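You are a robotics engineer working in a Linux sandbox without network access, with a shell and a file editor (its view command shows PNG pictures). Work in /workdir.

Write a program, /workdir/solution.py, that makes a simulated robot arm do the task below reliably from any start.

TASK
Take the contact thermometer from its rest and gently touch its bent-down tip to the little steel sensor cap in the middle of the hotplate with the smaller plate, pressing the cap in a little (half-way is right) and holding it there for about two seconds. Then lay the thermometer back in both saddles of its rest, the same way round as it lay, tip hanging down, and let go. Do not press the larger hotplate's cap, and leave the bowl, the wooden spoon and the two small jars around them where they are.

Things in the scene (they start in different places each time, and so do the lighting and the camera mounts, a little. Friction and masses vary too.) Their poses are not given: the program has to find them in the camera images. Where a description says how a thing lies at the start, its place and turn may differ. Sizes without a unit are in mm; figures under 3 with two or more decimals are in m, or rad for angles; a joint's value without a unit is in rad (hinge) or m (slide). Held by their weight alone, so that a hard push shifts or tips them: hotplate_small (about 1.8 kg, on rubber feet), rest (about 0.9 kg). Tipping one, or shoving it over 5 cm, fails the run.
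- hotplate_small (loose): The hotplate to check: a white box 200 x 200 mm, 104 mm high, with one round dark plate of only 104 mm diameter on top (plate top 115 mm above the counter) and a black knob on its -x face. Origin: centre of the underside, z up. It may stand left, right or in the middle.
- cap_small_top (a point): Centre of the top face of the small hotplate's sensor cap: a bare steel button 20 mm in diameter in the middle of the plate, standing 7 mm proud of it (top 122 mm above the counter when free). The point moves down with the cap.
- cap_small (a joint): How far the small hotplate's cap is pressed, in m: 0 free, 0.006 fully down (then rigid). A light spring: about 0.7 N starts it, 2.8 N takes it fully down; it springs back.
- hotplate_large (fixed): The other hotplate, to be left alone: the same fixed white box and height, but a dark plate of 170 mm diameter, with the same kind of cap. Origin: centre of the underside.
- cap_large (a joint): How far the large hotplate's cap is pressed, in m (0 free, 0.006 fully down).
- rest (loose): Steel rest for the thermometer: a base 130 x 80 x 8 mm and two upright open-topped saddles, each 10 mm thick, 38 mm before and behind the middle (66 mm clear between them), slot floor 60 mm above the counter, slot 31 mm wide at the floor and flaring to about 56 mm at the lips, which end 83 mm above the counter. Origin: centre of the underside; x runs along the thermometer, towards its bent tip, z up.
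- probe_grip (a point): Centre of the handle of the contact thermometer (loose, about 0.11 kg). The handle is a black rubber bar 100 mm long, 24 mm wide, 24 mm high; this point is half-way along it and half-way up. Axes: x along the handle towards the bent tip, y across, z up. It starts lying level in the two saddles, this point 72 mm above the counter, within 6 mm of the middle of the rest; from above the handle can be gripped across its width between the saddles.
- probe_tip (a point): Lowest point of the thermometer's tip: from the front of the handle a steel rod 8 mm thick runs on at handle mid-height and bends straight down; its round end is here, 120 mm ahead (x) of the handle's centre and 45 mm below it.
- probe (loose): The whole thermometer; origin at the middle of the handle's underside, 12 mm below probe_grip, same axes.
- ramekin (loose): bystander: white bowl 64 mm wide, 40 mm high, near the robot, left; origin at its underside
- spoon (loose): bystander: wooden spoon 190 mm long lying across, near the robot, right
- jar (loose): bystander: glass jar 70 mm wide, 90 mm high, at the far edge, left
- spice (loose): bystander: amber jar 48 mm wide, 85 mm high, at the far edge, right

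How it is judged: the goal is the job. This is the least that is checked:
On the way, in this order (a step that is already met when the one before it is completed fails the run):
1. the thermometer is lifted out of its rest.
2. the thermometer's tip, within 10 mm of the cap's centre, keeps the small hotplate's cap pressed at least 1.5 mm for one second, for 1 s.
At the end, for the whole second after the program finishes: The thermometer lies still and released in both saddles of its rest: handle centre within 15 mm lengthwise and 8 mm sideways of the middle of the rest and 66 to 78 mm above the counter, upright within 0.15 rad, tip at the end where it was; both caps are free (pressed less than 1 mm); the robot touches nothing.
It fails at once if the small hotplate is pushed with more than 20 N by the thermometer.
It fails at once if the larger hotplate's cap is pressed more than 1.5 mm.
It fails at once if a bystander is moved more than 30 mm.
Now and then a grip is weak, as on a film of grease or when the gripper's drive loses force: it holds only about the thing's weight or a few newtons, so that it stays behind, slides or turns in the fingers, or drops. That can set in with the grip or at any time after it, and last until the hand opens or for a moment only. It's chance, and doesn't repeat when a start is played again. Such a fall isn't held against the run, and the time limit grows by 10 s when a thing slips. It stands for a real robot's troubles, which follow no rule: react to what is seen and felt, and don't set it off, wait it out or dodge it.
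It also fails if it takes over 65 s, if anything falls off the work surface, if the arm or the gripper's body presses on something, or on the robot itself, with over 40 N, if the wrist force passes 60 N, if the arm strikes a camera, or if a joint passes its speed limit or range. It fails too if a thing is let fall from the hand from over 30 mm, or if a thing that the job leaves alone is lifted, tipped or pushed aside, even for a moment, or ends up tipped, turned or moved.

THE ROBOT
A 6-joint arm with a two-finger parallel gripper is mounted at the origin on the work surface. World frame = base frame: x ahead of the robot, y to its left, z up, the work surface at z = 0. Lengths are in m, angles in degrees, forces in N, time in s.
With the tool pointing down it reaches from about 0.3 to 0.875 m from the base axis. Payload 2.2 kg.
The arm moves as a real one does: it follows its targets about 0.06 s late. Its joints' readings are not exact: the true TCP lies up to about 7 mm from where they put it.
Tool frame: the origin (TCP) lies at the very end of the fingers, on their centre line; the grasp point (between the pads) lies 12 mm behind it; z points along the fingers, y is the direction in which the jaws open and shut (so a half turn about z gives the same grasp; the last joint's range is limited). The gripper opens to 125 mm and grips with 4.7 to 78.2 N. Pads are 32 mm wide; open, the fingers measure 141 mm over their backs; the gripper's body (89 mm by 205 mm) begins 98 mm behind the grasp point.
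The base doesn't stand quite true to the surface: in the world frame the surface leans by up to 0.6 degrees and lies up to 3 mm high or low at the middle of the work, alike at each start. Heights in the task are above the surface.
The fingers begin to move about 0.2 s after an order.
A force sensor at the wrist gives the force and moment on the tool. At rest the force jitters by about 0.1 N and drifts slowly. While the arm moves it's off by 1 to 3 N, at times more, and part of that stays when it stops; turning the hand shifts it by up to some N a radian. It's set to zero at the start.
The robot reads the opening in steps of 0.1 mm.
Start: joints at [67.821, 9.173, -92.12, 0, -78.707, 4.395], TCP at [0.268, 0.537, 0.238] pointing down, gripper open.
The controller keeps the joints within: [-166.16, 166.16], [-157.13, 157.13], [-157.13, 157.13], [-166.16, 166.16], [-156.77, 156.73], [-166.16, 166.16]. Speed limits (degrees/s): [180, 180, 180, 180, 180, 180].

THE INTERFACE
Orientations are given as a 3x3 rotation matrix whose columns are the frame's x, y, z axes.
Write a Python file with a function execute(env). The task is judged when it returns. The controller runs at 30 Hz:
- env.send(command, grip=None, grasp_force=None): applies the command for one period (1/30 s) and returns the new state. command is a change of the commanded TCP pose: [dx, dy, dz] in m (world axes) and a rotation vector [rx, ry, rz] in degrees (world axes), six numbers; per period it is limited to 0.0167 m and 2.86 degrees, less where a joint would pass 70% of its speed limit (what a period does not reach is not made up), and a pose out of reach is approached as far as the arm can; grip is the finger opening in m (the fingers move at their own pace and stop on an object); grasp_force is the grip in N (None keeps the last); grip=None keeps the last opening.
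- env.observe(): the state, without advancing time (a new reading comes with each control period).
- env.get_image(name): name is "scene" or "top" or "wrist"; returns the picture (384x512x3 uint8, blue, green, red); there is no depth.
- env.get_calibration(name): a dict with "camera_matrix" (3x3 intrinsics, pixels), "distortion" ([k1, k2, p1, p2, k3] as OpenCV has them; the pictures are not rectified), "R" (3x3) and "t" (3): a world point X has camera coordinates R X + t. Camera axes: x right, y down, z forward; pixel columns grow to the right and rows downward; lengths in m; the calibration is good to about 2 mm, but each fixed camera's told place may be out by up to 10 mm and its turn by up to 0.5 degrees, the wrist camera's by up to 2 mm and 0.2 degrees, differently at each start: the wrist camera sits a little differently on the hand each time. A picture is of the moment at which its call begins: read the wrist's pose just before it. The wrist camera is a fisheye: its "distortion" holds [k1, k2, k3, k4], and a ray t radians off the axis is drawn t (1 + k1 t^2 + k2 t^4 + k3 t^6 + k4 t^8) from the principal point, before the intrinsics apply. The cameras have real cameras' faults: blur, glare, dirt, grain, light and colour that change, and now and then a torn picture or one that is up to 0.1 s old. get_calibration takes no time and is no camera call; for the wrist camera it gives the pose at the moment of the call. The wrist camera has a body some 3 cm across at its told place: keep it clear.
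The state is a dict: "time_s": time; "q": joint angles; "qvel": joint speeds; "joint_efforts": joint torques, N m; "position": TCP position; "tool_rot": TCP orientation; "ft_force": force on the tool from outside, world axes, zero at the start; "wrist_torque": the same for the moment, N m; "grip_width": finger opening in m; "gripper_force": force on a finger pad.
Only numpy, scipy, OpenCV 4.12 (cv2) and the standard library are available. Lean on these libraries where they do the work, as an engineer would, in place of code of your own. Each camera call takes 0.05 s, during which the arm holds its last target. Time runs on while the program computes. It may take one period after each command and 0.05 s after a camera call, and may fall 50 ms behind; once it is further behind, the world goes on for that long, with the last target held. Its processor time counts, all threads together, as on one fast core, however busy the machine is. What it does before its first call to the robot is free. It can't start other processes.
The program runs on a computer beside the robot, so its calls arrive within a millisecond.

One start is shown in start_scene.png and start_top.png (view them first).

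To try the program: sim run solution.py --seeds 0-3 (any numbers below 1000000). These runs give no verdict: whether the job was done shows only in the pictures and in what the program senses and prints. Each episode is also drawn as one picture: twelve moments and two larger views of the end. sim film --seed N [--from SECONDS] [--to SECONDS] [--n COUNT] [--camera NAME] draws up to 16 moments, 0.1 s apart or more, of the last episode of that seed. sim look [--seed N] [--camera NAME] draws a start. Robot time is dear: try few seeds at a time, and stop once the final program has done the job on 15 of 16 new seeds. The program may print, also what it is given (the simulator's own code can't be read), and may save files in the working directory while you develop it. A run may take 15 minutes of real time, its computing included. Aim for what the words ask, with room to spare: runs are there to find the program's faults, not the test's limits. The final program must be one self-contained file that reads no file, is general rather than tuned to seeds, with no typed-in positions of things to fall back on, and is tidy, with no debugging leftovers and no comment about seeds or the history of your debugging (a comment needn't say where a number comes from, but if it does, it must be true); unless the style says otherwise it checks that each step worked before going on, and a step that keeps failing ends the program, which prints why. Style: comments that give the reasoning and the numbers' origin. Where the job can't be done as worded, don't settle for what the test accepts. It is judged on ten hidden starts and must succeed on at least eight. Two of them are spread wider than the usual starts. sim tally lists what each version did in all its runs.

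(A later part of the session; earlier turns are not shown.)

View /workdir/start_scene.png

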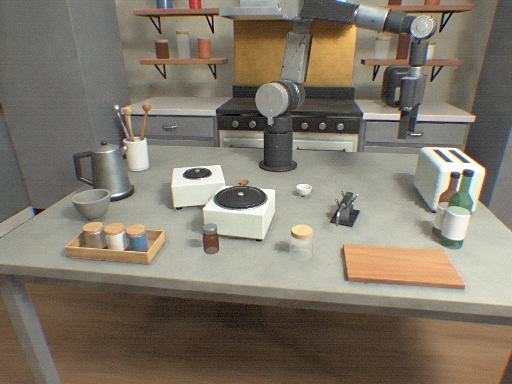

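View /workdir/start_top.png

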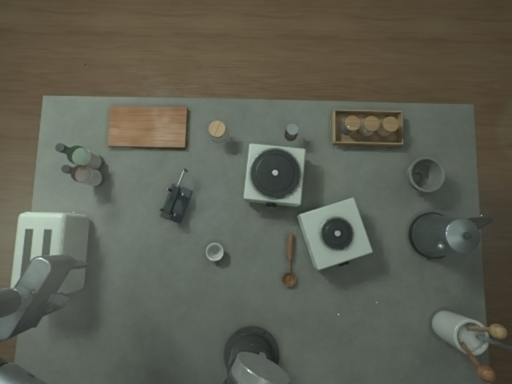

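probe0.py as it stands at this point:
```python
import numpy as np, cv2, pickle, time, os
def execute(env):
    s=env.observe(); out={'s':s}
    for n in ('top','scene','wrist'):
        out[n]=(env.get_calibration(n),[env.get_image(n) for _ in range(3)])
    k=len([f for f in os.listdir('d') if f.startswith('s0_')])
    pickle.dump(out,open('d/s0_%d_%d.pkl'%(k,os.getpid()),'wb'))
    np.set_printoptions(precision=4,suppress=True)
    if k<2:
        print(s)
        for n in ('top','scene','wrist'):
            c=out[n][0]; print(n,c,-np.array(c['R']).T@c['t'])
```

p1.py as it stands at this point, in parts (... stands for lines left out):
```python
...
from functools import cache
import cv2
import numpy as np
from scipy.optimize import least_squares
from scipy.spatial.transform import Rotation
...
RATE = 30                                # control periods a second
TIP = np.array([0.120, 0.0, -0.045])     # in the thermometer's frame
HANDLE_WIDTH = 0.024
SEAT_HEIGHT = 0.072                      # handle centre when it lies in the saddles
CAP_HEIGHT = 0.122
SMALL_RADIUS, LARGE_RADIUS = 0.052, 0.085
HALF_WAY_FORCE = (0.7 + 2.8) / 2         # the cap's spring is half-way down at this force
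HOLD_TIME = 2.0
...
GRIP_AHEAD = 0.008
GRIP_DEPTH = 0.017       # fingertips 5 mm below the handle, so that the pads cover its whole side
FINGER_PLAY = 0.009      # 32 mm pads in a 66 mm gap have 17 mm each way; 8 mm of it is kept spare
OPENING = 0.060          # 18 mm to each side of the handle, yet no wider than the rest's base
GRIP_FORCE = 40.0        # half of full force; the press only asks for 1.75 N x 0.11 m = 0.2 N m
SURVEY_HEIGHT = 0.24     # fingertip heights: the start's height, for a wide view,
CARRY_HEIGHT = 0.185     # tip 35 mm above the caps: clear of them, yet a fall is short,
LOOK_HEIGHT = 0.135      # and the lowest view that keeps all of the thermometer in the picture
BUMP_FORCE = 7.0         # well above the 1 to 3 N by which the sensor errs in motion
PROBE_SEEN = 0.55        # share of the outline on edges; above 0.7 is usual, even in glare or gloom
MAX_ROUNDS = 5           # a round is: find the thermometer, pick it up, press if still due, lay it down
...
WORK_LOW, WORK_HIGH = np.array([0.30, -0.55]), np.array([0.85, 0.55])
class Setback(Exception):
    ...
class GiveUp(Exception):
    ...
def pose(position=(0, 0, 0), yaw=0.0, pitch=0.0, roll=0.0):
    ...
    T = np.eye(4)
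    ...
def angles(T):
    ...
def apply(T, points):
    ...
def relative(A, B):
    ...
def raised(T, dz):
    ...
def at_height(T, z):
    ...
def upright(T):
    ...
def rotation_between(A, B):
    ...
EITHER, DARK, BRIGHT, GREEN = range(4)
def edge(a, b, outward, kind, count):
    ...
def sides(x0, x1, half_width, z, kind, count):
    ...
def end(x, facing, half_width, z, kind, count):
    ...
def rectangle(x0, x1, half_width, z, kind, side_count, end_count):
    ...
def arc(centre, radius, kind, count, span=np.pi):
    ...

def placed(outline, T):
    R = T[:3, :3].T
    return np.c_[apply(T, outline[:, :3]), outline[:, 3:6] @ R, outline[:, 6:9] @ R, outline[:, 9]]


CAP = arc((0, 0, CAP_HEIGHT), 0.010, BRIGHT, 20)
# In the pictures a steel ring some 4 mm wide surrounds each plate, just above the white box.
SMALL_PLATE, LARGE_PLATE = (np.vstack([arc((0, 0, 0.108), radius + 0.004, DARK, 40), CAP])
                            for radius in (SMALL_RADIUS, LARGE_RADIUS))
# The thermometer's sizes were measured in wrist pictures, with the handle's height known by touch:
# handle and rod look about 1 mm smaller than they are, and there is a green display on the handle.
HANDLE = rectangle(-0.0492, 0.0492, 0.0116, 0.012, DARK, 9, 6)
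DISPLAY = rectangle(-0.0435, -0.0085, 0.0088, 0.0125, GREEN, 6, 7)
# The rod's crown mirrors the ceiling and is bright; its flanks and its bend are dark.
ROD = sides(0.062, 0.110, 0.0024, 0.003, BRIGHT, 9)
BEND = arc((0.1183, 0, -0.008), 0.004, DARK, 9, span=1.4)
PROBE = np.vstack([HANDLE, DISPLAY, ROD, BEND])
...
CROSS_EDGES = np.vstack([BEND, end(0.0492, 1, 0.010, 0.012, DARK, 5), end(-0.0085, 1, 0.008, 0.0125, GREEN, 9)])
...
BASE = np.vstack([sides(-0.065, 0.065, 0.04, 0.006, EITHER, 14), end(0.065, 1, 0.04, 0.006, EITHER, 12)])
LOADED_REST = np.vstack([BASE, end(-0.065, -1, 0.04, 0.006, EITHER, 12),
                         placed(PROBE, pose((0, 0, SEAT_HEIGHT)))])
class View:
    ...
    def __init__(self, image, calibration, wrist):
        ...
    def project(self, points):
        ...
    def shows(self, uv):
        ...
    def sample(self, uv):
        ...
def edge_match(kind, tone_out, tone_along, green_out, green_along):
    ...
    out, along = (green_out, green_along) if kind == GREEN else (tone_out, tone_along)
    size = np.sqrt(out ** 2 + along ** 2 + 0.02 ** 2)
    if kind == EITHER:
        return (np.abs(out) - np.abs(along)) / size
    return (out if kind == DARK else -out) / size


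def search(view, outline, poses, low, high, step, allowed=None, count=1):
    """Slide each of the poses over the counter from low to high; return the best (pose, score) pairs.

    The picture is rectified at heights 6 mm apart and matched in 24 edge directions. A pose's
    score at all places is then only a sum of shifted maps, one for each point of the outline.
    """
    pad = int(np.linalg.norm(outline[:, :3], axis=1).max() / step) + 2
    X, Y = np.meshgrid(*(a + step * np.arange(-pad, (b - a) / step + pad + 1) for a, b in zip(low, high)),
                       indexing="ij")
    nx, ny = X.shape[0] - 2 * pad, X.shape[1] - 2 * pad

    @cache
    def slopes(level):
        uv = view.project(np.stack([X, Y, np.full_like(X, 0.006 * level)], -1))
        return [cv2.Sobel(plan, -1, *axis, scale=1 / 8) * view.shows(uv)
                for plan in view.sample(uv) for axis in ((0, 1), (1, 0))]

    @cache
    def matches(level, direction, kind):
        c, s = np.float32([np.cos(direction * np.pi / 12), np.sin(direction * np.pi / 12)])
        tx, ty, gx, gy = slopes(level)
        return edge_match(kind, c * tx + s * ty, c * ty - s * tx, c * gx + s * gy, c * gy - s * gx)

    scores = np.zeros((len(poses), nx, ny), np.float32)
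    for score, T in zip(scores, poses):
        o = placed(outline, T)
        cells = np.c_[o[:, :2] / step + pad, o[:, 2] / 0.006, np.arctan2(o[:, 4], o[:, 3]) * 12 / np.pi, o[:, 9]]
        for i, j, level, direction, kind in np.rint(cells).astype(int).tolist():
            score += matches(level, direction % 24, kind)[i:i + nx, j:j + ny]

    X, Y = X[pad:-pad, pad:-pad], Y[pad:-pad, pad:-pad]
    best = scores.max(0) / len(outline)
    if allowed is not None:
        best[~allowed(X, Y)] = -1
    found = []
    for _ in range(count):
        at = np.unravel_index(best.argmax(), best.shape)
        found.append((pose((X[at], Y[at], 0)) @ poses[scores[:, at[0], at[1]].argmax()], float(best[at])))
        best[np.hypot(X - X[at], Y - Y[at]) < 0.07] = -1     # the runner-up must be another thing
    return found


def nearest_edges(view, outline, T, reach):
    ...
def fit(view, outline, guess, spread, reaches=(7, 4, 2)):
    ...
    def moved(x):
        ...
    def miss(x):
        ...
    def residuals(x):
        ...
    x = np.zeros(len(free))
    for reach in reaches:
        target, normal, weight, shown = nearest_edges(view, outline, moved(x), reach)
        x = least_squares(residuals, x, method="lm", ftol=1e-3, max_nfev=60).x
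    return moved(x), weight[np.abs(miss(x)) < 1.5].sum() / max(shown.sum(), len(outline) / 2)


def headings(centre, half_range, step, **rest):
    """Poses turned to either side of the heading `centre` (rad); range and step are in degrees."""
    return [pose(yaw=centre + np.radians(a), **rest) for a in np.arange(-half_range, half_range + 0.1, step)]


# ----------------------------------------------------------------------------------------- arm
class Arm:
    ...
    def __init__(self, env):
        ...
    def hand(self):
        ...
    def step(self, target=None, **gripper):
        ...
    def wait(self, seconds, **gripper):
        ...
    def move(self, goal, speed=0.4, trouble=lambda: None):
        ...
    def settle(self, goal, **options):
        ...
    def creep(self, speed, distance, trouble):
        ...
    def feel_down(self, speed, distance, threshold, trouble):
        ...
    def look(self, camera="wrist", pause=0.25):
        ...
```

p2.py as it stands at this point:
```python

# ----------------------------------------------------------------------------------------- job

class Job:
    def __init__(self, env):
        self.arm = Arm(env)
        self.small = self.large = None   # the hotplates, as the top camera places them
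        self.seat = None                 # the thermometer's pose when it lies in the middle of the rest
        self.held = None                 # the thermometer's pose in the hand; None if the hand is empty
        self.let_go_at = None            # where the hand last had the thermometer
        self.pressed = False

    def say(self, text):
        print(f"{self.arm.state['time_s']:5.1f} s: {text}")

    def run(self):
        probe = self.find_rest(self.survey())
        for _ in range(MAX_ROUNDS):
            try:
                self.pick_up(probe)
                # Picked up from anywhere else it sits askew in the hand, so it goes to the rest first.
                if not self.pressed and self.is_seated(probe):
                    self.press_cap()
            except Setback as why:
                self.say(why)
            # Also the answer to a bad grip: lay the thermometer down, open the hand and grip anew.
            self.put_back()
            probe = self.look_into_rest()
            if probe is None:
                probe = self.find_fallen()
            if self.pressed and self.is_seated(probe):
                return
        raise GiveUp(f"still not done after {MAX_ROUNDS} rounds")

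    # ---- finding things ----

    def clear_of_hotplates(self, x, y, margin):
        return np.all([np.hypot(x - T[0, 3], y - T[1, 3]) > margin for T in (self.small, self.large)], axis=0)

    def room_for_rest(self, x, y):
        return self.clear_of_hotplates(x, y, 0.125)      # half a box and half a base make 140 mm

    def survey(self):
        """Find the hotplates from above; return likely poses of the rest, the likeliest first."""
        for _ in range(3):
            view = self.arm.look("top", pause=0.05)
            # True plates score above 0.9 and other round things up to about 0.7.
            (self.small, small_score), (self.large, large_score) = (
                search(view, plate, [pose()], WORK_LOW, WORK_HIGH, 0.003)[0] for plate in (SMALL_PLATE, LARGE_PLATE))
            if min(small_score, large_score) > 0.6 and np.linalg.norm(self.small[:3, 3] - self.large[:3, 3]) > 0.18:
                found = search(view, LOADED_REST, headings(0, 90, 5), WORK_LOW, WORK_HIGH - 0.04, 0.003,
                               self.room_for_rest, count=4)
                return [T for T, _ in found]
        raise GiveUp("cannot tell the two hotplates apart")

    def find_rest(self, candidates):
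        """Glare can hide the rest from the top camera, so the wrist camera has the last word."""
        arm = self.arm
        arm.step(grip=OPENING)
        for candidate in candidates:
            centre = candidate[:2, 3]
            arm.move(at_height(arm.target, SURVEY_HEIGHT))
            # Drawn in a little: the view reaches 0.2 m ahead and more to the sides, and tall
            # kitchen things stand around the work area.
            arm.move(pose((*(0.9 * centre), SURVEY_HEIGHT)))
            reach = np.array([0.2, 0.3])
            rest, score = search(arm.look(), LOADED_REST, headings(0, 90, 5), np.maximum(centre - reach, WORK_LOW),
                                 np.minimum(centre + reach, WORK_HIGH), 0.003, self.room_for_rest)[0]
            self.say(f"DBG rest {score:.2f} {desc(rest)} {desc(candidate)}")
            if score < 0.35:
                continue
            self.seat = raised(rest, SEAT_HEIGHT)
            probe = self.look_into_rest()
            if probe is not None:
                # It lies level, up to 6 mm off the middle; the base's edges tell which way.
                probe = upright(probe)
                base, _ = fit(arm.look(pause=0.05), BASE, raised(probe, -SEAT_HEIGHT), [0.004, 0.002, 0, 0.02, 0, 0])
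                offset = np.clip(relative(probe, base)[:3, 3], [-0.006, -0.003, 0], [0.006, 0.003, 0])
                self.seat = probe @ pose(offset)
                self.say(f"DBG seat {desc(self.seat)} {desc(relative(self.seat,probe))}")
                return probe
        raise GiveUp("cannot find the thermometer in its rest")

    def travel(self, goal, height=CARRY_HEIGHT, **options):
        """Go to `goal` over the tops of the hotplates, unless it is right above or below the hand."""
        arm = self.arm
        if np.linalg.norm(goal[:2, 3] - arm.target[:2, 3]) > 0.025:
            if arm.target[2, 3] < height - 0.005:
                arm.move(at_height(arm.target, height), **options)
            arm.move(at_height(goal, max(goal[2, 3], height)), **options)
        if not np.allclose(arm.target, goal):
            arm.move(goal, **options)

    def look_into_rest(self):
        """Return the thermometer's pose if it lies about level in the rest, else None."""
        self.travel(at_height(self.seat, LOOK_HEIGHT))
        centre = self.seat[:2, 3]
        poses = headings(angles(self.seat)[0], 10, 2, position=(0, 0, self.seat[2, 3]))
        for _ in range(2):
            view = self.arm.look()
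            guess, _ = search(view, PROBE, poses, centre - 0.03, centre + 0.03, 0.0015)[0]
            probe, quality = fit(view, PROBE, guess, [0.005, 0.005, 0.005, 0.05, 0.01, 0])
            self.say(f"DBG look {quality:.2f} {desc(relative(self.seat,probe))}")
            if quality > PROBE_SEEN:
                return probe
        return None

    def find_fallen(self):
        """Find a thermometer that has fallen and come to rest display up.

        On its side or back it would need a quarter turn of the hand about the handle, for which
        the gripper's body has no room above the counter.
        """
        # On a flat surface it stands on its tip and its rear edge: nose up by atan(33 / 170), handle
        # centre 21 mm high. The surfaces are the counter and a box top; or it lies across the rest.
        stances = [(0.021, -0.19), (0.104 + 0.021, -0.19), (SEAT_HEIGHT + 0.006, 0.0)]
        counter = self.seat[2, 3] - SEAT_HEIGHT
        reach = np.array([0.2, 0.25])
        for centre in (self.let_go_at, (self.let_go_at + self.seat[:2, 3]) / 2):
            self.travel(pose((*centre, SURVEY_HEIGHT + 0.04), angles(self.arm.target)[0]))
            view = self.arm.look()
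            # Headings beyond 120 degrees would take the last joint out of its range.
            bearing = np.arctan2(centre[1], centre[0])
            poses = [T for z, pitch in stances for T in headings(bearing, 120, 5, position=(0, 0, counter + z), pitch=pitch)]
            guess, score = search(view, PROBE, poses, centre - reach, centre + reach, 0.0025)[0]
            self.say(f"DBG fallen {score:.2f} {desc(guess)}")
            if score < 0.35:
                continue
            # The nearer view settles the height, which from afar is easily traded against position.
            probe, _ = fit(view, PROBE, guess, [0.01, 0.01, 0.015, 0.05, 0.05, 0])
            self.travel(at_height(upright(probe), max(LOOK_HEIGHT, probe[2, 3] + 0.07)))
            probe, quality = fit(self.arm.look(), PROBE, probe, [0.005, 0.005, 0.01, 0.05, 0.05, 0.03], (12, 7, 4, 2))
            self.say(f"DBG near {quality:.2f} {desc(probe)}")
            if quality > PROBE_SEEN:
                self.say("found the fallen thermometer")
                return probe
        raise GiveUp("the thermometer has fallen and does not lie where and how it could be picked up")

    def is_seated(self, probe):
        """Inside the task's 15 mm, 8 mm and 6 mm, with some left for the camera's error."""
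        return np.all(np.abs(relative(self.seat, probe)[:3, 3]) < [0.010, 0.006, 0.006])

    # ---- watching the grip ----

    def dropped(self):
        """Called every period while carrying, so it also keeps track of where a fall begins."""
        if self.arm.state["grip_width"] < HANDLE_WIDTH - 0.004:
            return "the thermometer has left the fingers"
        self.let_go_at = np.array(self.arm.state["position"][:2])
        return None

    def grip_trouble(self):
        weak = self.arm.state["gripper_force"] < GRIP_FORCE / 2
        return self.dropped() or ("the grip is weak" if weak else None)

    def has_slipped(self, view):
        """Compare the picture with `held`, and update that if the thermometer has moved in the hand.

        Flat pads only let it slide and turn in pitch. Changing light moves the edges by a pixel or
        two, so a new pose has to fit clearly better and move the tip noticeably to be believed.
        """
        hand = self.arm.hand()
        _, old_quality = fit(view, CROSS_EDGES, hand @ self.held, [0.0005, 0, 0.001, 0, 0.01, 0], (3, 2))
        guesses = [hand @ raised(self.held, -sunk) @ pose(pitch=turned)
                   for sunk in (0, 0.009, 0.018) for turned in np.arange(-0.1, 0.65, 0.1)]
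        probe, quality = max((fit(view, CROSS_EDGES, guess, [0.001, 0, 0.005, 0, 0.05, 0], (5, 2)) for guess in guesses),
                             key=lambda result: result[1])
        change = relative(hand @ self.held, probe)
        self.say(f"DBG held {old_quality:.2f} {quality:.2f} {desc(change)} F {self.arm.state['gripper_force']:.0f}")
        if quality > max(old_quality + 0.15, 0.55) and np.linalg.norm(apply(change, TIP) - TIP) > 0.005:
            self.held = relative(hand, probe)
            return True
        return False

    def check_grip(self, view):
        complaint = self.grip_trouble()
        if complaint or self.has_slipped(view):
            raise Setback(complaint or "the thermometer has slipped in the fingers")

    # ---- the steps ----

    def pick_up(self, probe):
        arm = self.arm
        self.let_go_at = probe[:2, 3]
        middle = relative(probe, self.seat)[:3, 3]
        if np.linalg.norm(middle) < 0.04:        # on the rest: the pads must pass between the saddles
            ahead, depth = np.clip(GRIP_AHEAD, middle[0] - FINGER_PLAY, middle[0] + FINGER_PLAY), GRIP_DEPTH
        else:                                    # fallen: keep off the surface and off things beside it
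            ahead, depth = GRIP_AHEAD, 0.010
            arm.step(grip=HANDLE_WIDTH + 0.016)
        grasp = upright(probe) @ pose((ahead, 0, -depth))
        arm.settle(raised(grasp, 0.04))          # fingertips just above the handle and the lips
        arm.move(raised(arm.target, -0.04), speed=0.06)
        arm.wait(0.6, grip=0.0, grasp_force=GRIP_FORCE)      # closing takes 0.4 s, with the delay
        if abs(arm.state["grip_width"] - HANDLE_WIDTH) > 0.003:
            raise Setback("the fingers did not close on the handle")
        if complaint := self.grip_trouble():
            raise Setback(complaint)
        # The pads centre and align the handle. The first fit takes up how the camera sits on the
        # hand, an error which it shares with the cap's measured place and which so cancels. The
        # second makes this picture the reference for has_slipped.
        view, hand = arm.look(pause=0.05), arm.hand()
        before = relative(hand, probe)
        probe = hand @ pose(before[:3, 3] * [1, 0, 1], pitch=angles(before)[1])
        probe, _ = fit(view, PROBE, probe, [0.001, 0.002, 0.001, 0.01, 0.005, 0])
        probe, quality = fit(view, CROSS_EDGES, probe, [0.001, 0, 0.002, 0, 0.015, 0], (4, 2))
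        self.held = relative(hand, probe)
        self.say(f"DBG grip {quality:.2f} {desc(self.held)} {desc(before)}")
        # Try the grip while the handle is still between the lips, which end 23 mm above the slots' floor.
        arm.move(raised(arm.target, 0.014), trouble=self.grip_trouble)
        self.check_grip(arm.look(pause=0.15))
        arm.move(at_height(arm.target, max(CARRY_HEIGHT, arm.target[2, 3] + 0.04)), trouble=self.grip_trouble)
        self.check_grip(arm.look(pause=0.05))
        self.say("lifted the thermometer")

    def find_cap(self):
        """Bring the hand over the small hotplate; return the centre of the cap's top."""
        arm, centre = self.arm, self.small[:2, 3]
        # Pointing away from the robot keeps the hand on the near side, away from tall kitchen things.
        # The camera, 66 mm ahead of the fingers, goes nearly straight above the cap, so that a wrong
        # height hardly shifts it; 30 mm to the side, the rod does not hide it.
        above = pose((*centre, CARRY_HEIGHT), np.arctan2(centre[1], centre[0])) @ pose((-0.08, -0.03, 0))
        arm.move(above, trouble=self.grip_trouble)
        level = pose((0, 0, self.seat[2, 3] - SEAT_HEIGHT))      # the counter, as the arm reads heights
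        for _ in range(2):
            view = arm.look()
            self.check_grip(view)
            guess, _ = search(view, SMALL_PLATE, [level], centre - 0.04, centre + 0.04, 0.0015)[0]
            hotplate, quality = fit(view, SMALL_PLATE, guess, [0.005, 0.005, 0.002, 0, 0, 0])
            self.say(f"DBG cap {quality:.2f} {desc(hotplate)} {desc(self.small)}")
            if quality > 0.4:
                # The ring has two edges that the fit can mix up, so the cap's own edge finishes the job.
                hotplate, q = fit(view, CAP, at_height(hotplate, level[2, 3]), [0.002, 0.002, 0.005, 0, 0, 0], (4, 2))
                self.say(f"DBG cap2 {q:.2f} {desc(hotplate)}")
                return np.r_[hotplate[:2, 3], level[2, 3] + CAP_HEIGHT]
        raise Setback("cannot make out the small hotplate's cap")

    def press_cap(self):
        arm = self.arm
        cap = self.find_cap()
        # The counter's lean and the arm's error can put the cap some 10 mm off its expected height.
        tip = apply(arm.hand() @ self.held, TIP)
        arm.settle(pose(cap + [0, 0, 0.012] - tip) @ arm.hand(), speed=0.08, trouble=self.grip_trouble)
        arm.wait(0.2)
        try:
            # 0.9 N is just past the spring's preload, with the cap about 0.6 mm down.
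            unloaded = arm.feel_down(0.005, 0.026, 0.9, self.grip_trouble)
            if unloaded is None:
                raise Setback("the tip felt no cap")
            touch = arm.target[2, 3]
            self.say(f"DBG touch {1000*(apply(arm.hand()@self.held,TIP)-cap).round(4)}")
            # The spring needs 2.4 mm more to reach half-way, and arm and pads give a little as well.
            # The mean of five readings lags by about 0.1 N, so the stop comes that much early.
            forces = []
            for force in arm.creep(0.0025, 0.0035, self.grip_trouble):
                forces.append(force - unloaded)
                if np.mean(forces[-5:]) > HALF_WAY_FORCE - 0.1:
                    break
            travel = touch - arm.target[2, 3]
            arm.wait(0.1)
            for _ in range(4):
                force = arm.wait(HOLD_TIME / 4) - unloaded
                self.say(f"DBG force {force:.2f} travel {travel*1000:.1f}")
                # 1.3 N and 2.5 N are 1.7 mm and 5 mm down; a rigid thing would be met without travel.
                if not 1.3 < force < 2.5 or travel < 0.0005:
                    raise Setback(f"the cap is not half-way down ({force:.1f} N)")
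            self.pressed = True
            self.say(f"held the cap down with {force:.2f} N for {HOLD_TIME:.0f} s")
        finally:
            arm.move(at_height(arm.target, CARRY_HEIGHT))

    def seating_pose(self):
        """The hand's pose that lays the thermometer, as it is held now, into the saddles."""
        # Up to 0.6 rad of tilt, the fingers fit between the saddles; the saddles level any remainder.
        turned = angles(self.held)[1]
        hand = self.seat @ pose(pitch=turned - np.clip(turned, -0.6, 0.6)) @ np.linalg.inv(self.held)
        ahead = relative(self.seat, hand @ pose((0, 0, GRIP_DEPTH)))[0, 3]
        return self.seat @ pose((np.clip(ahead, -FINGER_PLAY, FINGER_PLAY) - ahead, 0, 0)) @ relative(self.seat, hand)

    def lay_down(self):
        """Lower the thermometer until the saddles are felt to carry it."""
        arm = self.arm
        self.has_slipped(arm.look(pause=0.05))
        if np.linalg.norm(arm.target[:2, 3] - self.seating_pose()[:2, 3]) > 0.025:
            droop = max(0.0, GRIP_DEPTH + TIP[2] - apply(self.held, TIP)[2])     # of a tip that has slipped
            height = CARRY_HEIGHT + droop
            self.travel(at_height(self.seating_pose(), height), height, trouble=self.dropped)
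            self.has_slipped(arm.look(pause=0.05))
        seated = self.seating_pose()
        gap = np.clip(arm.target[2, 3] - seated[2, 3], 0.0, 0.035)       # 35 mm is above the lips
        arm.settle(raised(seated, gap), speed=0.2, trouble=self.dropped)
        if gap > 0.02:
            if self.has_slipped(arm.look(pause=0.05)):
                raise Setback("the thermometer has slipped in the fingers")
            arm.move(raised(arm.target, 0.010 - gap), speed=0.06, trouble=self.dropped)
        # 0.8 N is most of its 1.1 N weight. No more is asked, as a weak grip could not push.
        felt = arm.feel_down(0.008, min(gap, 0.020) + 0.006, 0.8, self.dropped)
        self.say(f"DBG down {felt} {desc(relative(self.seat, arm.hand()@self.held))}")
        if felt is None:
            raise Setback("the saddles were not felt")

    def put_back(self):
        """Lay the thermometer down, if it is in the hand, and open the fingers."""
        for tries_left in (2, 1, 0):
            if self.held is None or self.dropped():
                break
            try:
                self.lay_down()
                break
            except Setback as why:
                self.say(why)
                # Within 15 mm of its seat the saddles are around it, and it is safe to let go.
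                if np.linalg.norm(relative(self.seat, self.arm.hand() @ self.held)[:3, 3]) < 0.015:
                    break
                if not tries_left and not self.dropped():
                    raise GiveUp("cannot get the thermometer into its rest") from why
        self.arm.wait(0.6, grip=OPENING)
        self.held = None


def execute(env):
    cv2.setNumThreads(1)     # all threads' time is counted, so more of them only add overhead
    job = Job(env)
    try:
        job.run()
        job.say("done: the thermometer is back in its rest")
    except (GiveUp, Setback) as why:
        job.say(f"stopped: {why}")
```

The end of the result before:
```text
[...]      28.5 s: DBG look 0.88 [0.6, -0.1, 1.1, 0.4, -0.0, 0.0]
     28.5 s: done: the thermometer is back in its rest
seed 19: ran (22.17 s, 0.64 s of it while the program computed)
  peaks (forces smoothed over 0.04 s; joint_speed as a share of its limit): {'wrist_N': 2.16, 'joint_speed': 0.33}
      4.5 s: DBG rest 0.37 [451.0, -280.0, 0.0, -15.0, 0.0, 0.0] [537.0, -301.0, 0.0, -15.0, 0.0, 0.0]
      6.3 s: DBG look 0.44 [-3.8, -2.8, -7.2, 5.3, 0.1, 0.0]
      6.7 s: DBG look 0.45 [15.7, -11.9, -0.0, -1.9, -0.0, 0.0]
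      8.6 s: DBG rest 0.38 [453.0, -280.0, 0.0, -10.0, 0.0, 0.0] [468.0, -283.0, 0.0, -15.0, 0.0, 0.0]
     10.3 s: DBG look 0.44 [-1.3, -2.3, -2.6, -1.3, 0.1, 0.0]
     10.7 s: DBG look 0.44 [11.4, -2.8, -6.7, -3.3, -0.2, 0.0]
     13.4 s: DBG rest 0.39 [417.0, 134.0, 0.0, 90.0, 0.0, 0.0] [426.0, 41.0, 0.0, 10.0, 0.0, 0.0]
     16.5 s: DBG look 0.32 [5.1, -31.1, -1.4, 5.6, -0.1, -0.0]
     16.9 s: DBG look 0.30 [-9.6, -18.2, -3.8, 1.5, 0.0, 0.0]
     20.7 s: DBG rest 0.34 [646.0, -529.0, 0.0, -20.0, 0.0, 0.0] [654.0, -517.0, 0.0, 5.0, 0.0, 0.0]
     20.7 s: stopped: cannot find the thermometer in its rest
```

```bash
cd /workdir; mkdir -p d/n3; mv d/r_*.pkl d/n3/; grep -A3 -E "^seed (13|19):" o1.txt | grep key; cat > m.py <<'E'
from p1 import *
import re
exec(open('common.py').read())
K=dict(re.findall(r'seed (\d+):.*\n.*\n.*\n\s+key (\S+)',open('o1.txt').read()))
def nz(S,i):
    im=np.median([s['im'] for s in S[i:i+3]],0); print(im.mean()); return (255*np.clip(im/np.percentile(im,99),0,1)**.7).astype(np.uint8)
A=pickle.load(open(f'd/n3/r_{K["13"]}.pkl','rb'))[1];B=pickle.load(open(f'd/n3/r_{K["19"]}.pkl','rb'))[1]
v=View(np.median([s['im'] for s in A[:3]],0),A[0]['c'],False)
for p in (SMALL_PLATE,LARGE_PLATE): print([(desc(T)[:2],round(s,2)) for T,s in search(v,p,[pose()],WORK_LOW,WORK_HIGH,.003,count=3)])
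cv2.imwrite('pics/a.png',cv2.resize(np.vstack([np.hstack([nz(A,0),nz(B,0)]),np.hstack([nz(B,3),nz(B,6)])]),None,fx=1.6,fy=1.6))
E
python3 m.py
```

View /workdir/pics/a.png

```text
    key 0.01892
    key -0.00131
[(array([ 483., -301.]), 0.98), (array([564.,  11.]), 0.59), (array([ 795., -268.]), 0.51)]
[(array([ 825., -454.]), 0.46), (array([ 510., -304.]), 0.42), (array([468., 350.]), 0.41)]
96.46417236328125
94.1730465359158
96.04955546061198
15.025115966796875
```

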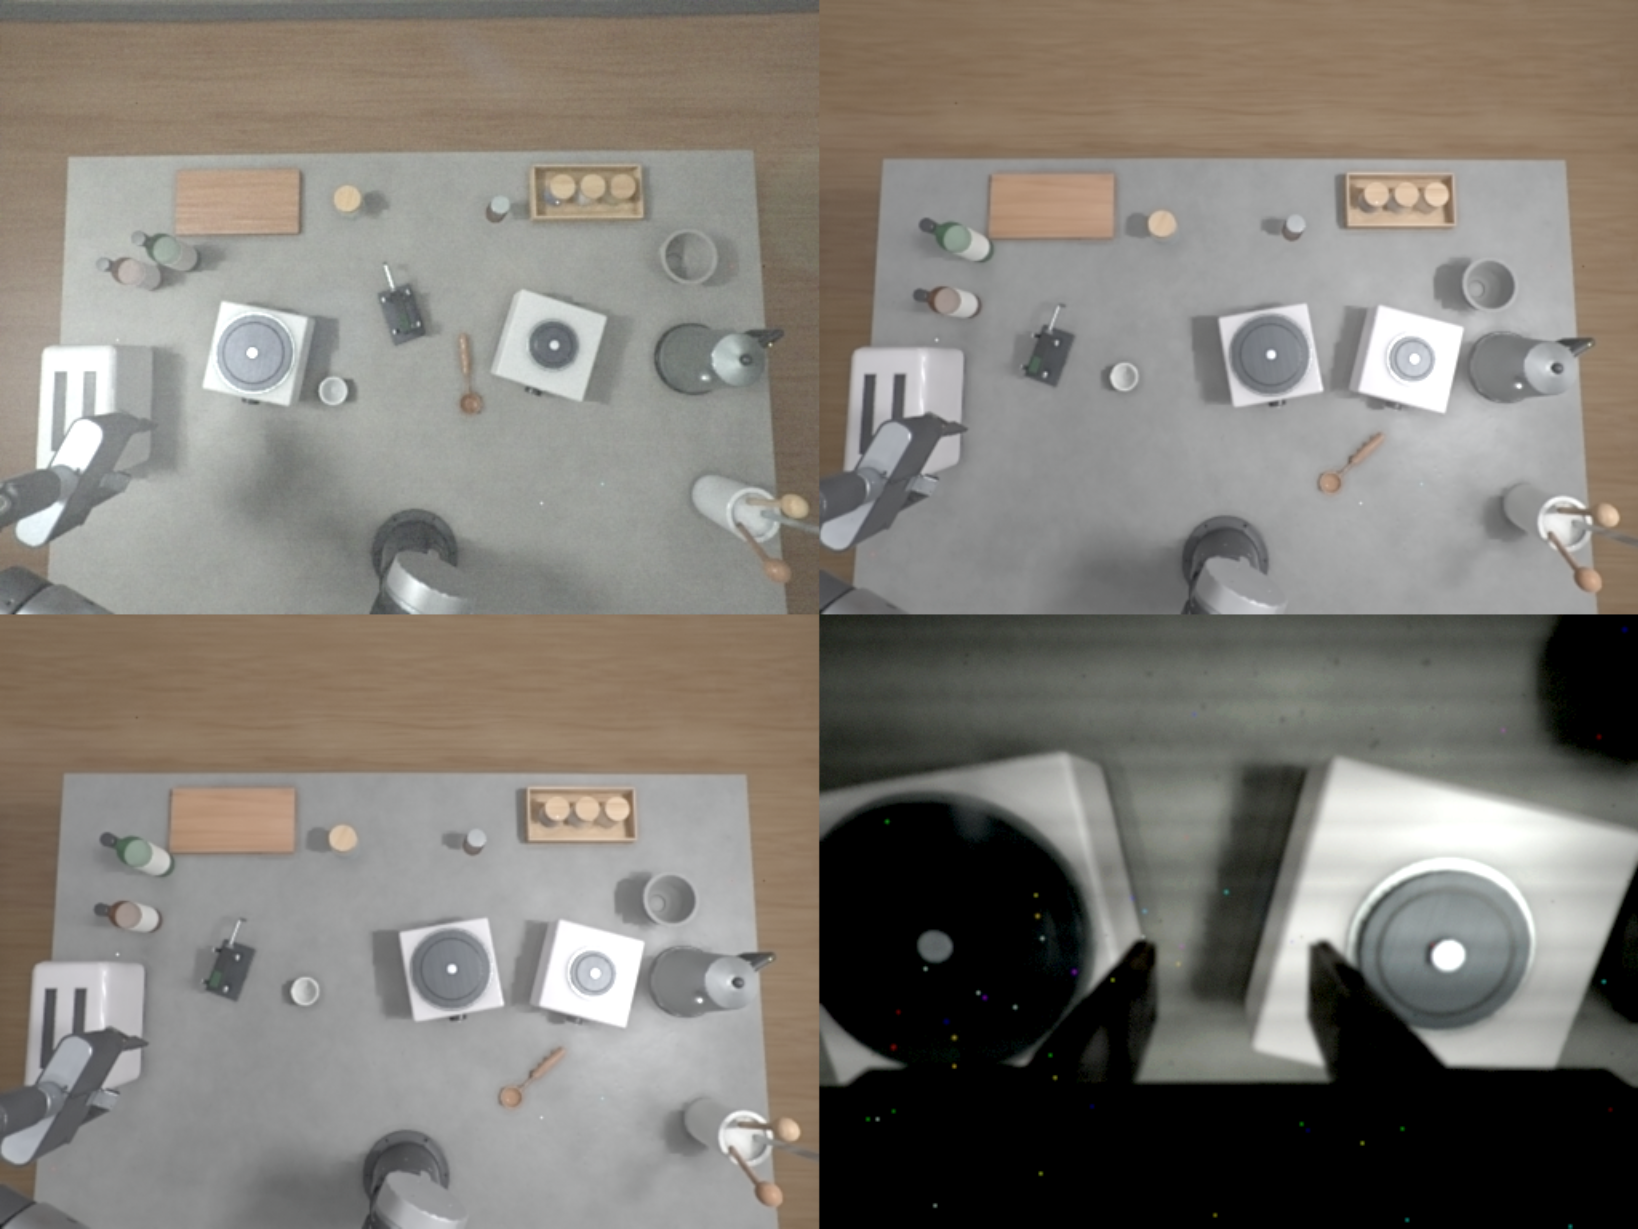

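```bash
cd /workdir; python3 - <<'E'
s=open('p1.py').read()
def rep(a,b):
    global s
    assert s.count(a)==1,a
    s=s.replace(a,b)
a=s.index("# In the pictures a steel ring"); b=s.index("# The thermometer's sizes")
s=s[:a]+'''BOX = np.vstack([rectangle(-0.1, 0.1, 0.1, 0.104, BRIGHT, 12, 12), CAP[::2]])
'''+s[b:]
rep("allowed=None, count=1):","allowed=None, count=1, apart=0.07):")
rep("< 0.07] = -1 ","< apart] = -1")
rep('''def headings(''','''def find_plate(view, radius, centre, window, step, counter=0.0):
    """Search near `centre` for a plate of this radius and its cap; return the pose and the score.

    A steel ring some 4 mm wide surrounds the plate. Depending on the light it joins the dark
    plate or the white box, so both of its edges are tried.
    """
    rims = (arc((0, 0, 0.115), radius, DARK, 40), arc((0, 0, 0.108), radius + 0.004, DARK, 40))
    return max((search(view, np.vstack([rim, CAP]), [pose((0, 0, counter))], centre - window, centre + window, step)[0]
                for rim in rims), key=lambda result: result[1])


def headings(''')
open('p1.py','w').write(s)
s=open('p2.py').read()
a=s.index("            # True plates score"); b=s.index("                found = search(view, LOADED_REST")
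s=s[:a]+'''            boxes = search(view, BOX, headings(0, 45, 5), WORK_LOW, WORK_HIGH, 0.003, count=2, apart=0.18)
            # Of the two ways to share out the plates between the boxes, take the one that fits better.
            ways = [[find_plate(view, radius, box[:2, 3], 0.012, 0.003)
                     for radius, (box, _) in zip((SMALL_RADIUS, LARGE_RADIUS), order)] for order in (boxes, boxes[::-1])]
            worse, better = sorted(ways, key=lambda way: way[0][1] + way[1][1])
            (self.small, small_score), (self.large, large_score) = better
            self.say(f"DBG boxes {boxes[0][1]:.2f} {boxes[1][1]:.2f} plates {small_score:.2f} {large_score:.2f} other {worse[0][1]:.2f} {worse[1][1]:.2f}")
            if small_score > 0.6 and small_score > worse[0][1] + 0.1:
'''+s[b:]
rep("if score < 0.35:\n                continue\n            self.seat","if score < 0.42:         # the rest scores above 0.5, other things up to 0.4\n                continue\n            self.seat")
a=s.index("        level = pose((0, 0, self.seat"); b=s.index('        raise Setback("cannot make out')
s=s[:a]+'''        counter = self.seat[2, 3] - SEAT_HEIGHT      # its height as the arm reads it
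        for _ in range(2):
            view = arm.look()
            self.check_grip(view)
            guess, score = find_plate(view, SMALL_RADIUS, centre, 0.04, 0.0015, counter)
            hotplate, quality = fit(view, CAP, guess, [0.003, 0.003, 0.005, 0, 0, 0], (5, 3, 2))
            self.say(f"DBG cap {score:.2f} {quality:.2f} {desc(hotplate)} {desc(guess)} {desc(self.small)}")
            # The rim's score also confirms from close by that this is the smaller plate.
            if score > 0.5:
                return np.r_[(hotplate if quality > 0.5 else guess)[:2, 3], counter + CAP_HEIGHT]
'''+s[b:]
open('p2.py','w').write(s)
E
mkdir -p d/t; cat > probe0.py <<'E'
import numpy as np, pickle
def execute(env):
    c=env.get_calibration('top'); S=[dict(c=c,im=env.get_image('top')) for _ in range(3)]
    pickle.dump((None,S),open('d/t/r_%.5f.pkl'%c['t'][0],'wb'))
E
sim run probe0.py --seeds 100-139 >/dev/null
cat > m.py <<'E'
exec(open('p1.py').read()+open('p2.py').read())
exec(open('common.py').read())
class FA:
    state={'time_s':0}
    def look(s,*a,**k): return s.v
ims=[]
for f in sorted(glob.glob('d/n[13]/r_*')+glob.glob('d/t/r_*')):
    S=pickle.load(open(f,'rb'))[1]; im=np.median([s['im'] for s in S[:3]],0)
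    j=Job.__new__(Job); j.arm=FA(); v=j.arm.v=View(im,S[0]['c'],False); j.say=lambda t:print(t,end=' ')
    t=time.time()
    try: c=j.survey()
    except GiveUp: print('FAIL',f); continue
    t=time.time()-t
    r=search(v, LOADED_REST, headings(0, 90, 5), WORK_LOW, WORK_HIGH - 0.04, 0.003,j.room_for_rest, count=2)
    print('rest %.2f %.2f'%(r[0][1],r[1][1]),desc(c[0])[[0,1,3]],desc(j.small)[:2],round(t,2))
    im=im.astype(np.uint8)
    cv2.circle(im,tuple(np.int32(v.project(apply(j.small,[0,0,.12])))),6,(0,0,255),2)
    cv2.arrowedLine(im,*[tuple(np.int32(v.project(apply(c[0],[x,0,.072])))) for x in (0,.12)],(0,255,255),1)
    ims.append(im[120:270,90:420])
ims+=[ims[0]*0]*(-len(ims)%6)
cv2.imwrite('pics/a.png',np.vstack([np.hstack(ims[i:i+6]) for i in range(0,len(ims),6)]))
E
python3 m.py
```

View /workdir/pics/a.png

```text
DBG boxes 0.99 0.98 plates 0.99 0.98 other 0.45 0.40 rest 0.53 0.29 [ 498. -307.  -30.] [465. -91.] 0.3
DBG boxes 0.98 0.94 plates 0.98 0.99 other 0.46 0.38 rest 0.52 0.31 [657. 218.  20.] [ 564. -259.] 0.28
DBG boxes 0.99 0.98 plates 0.98 0.98 other 0.36 0.34 rest 0.44 0.27 [495.  74. -30.] [ 537. -373.] 0.28
DBG boxes 0.98 0.96 plates 0.99 0.99 other 0.39 0.39 rest 0.62 0.30 [591. 104. -10.] [ 546. -397.] 0.26
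DBG boxes 0.98 0.98 plates 0.99 0.99 other 0.46 0.39 rest 0.68 0.33 [489. 233. -20.] [ 501. -229.] 0.28
DBG boxes 0.99 0.95 plates 0.99 0.99 other 0.45 0.37 rest 0.54 0.29 [435. 401. -20.] [ 579. -307.] 0.28
DBG boxes 0.94 0.93 plates 0.99 0.99 other 0.47 0.38 rest 0.63 0.29 [ 558. -250.    0.] [636. -61.] 0.26
DBG boxes 0.97 0.96 plates 0.99 0.99 other 0.36 0.32 rest 0.67 0.30 [492. 110.   0.] [489. 353.] 0.27
DBG boxes 0.99 0.98 plates 0.96 0.99 other 0.35 0.29 rest 0.68 0.26 [477. 425. -20.] [ 471. -397.] 0.26
DBG boxes 0.98 0.96 plates 0.99 0.98 other 0.35 0.42 rest 0.67 0.27 [555.  68.  15.] [489. 260.] 0.25
DBG boxes 0.98 0.97 plates 0.99 0.99 other 0.36 0.34 rest 0.65 0.28 [564.  74. -10.] [ 609. -280.] 0.25
DBG boxes 0.99 0.98 plates 0.99 0.99 other 0.41 0.34 rest 0.57 0.33 [507. 176.  10.] [669. -34.] 0.26
DBG boxes 0.98 0.94 plates 0.98 0.99 other 0.36 0.37 rest 0.72 0.33 [459. 128.   0.] [ 579. -241.] 0.25
DBG boxes 0.97 0.97 plates 0.99 0.99 other 0.43 0.37 rest 0.57 0.26 [ 525. -373.  -10.] [525.  23.] 0.25
DBG boxes 0.99 0.98 plates 0.99 0.98 other 0.38 0.37 rest 0.53 0.30 [513. 239.  20.] [636.  92.] 0.25
DBG boxes 0.97 0.97 plates 0.99 0.94 other 0.37 0.38 rest 0.70 0.28 [564.  29.  20.] [ 483. -301.] 0.26
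DBG boxes 0.99 0.94 plates 0.99 0.98 other 0.28 0.40 rest 0.63 0.29 [486. 215.   5.] [630.  -4.] 0.28
DBG boxes 0.89 0.84 plates 0.99 0.96 other 0.35 0.34 rest 0.48 0.33 [543.  56. -25.] [ 588. -313.] 0.28
DBG boxes 0.89 0.89 plates 0.99 0.98 other 0.44 0.32 rest 0.64 0.24 [444. 323.  20.] [657.  53.] 0.29
DBG boxes 0.97 0.94 plates 0.99 0.96 other 0.38 0.40 rest 0.64 0.28 [567. 344.  15.] [ 486. -109.] 0.26
DBG boxes 0.98 0.97 plates 0.97 0.96 other 0.31 0.35 rest 0.58 0.26 [546. 269. -20.] [ 456. -295.] 0.24
DBG boxes 0.97 0.97 plates 0.99 0.99 other 0.45 0.34 rest 0.52 0.26 [483.  32. -15.] [591. 281.] 0.25
DBG boxes 0.99 0.98 plates 0.99 0.99 other 0.39 0.37 rest 0.70 0.26 [498. 365. -10.] [ 525. -388.] 0.24
DBG boxes 0.98 0.94 plates 0.97 0.99 other 0.41 0.39 rest 0.71 0.31 [576.  77. -10.] [579. 362.] 0.24
DBG boxes 0.99 0.95 plates 0.98 0.98 other 0.34 0.35 rest 0.53 0.27 [507. -28.   0.] [ 516. -379.] 0.24
DBG boxes 0.99 0.97 plates 0.99 0.99 other 0.39 0.35 rest 0.53 0.25 [ 567. -346.    0.] [651.  17.] 0.24
DBG boxes 0.99 0.99 plates 0.99 0.99 other 0.32 0.33 rest 0.72 0.29 [465. 326.   0.] [645. 131.] 0.24
DBG boxes 0.99 0.97 plates 0.97 0.98 other 0.42 0.40 rest 0.68 0.31 [ 537. -412.  -25.] [492. 305.] 0.25
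DBG boxes 0.98 0.97 plates 0.97 0.99 other 0.42 0.35 rest 0.55 0.27 [549. -97.  25.] [ 594. -352.] 0.24
DBG boxes 0.99 0.96 plates 0.99 0.99 other 0.39 0.38 rest 0.71 0.32 [525. 230.  15.] [ 597. -106.] 0.24
DBG boxes 0.99 0.96 plates 0.99 0.99 other 0.39 0.34 rest 0.63 0.32 [531. 311. -10.] [ 474. -382.] 0.25
DBG boxes 0.98 0.95 plates 0.99 0.99 other 0.37 0.37 rest 0.61 0.31 [582. -37. -15.] [ 546. -259.] 0.24
DBG boxes 0.98 0.98 plates 0.99 0.99 other 0.39 0.40 rest 0.43 0.25 [ 513. -328.  -20.] [564. -43.] 0.25
DBG boxes 0.97 0.96 plates 0.99 0.99 other 0.39 0.41 rest 0.66 0.24 [501. 227.   0.] [ 612. -232.] 0.25
DBG boxes 0.98 0.98 plates 0.99 0.99 other 0.46 0.39 rest 0.63 0.30 [588. 173.  10.] [ 600. -268.] 0.24
DBG boxes 0.99 0.98 plates 0.99 0.99 other 0.38 0.38 rest 0.47 0.28 [ 438. -226.   10.] [540. -25.] 0.25
DBG boxes 0.99 0.99 plates 0.98 0.98 other 0.38 0.33 rest 0.53 0.29 [ 597. -220.  -15.] [591.  17.] 0.25
DBG boxes 0.98 0.96 plates 0.99 0.99 other 0.42 0.38 rest 0.52 0.28 [510. 341.  15.] [528.   5.] 0.25
DBG boxes 0.99 0.94 plates 0.98 0.99 other 0.43 0.37 rest 0.58 0.28 [519. 308. -20.] [459.  32.] 0.25
DBG boxes 0.99 0.98 plates 0.99 0.98 other 0.33 0.39 rest 0.65 0.30 [528.  44. -10.] [549. 329.] 0.25
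DBG boxes 0.97 0.95 plates 0.98 0.99 other 0.39 0.38 rest 0.67 0.28 [426. 347.  10.] [ 546. -307.] 0.25
DBG boxes 0.97 0.96 plates 0.99 0.99 other 0.41 0.41 rest 0.59 0.26 [462.   8. -30.] [567. 212.] 0.26
DBG boxes 0.99 0.95 plates 0.99 0.99 other 0.36 0.38 rest 0.66 0.27 [ 546. -196.  -20.] [570. 293.] 0.27
DBG boxes 0.98 0.97 plates 0.98 0.99 other 0.47 0.35 rest 0.45 0.28 [489. -94. -15.] [588. 356.] 0.26
DBG boxes 0.99 0.98 plates 0.99 0.98 other 0.33 0.42 rest 0.45 0.28 [609. 260.  10.] [ 594. -307.] 0.25
DBG boxes 0.98 0.95 plates 0.98 0.96 other 0.35 0.35 rest 0.70 0.28 [564. -70.  25.] [537. 368.] 0.25
DBG boxes 0.98 0.98 plates 0.99 0.99 other 0.43 0.50 rest 0.58 0.30 [600. 230.  30.] [ 522. -277.] 0.26
DBG boxes 0.98 0.96 plates 0.99 0.99 other 0.43 0.37 rest 0.56 0.29 [582. 299. -20.] [ 618. -355.] 0.25
DBG boxes 0.98 0.97 plates 0.99 0.97 other 0.40 0.36 rest 0.49 0.30 [588. 281.  10.] [ 612. -280.] 0.25
DBG boxes 0.98 0.98 plates 0.98 0.99 other 0.42 0.25 rest 0.64 0.27 [ 438. -418.   15.] [423. 380.] 0.26
DBG boxes 0.99 0.98 plates 0.99 0.99 other 0.35 0.39 rest 0.63 0.27 [ 603. -232.  -20.] [591. 230.] 0.26
DBG boxes 0.98 0.98 plates 0.98 0.97 other 0.43 0.35 rest 0.59 0.28 [ 528. -208.   15.] [468. 251.] 0.27
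DBG boxes 0.97 0.97 plates 0.98 0.98 other 0.38 0.40 rest 0.54 0.36 [ 492. -316.  -10.] [579. -43.] 0.26
DBG boxes 0.91 0.90 plates 0.88 0.97 other 0.33 0.31 rest 0.40 0.23 [549. 230. -25.] [549. -64.] 0.27
DBG boxes 0.97 0.96 plates 0.99 0.98 other 0.28 0.32 rest 0.67 0.34 [ 546. -121.    5.] [489. 389.] 0.27
DBG boxes 0.99 0.98 plates 0.98 0.99 other 0.33 0.38 rest 0.50 0.29 [495. 386. -25.] [519. 119.] 0.26
DBG boxes 0.98 0.95 plates 0.99 0.99 other 0.37 0.33 rest 0.64 0.25 [ 525. -274.   20.] [522. 326.] 0.27
DBG boxes 0.99 0.97 plates 0.96 0.98 other 0.43 0.35 rest 0.69 0.27 [ 537. -262.   10.] [513. 308.] 0.27
DBG boxes 0.97 0.97 plates 0.98 0.98 other 0.35 0.39 rest 0.48 0.30 [ 513. -361.   25.] [549. 359.] 0.26
DBG boxes 0.99 0.95 plates 0.99 0.97 other 0.29 0.37 rest 0.65 0.31 [ 519. -379.   20.] [501.  89.] 0.27
```

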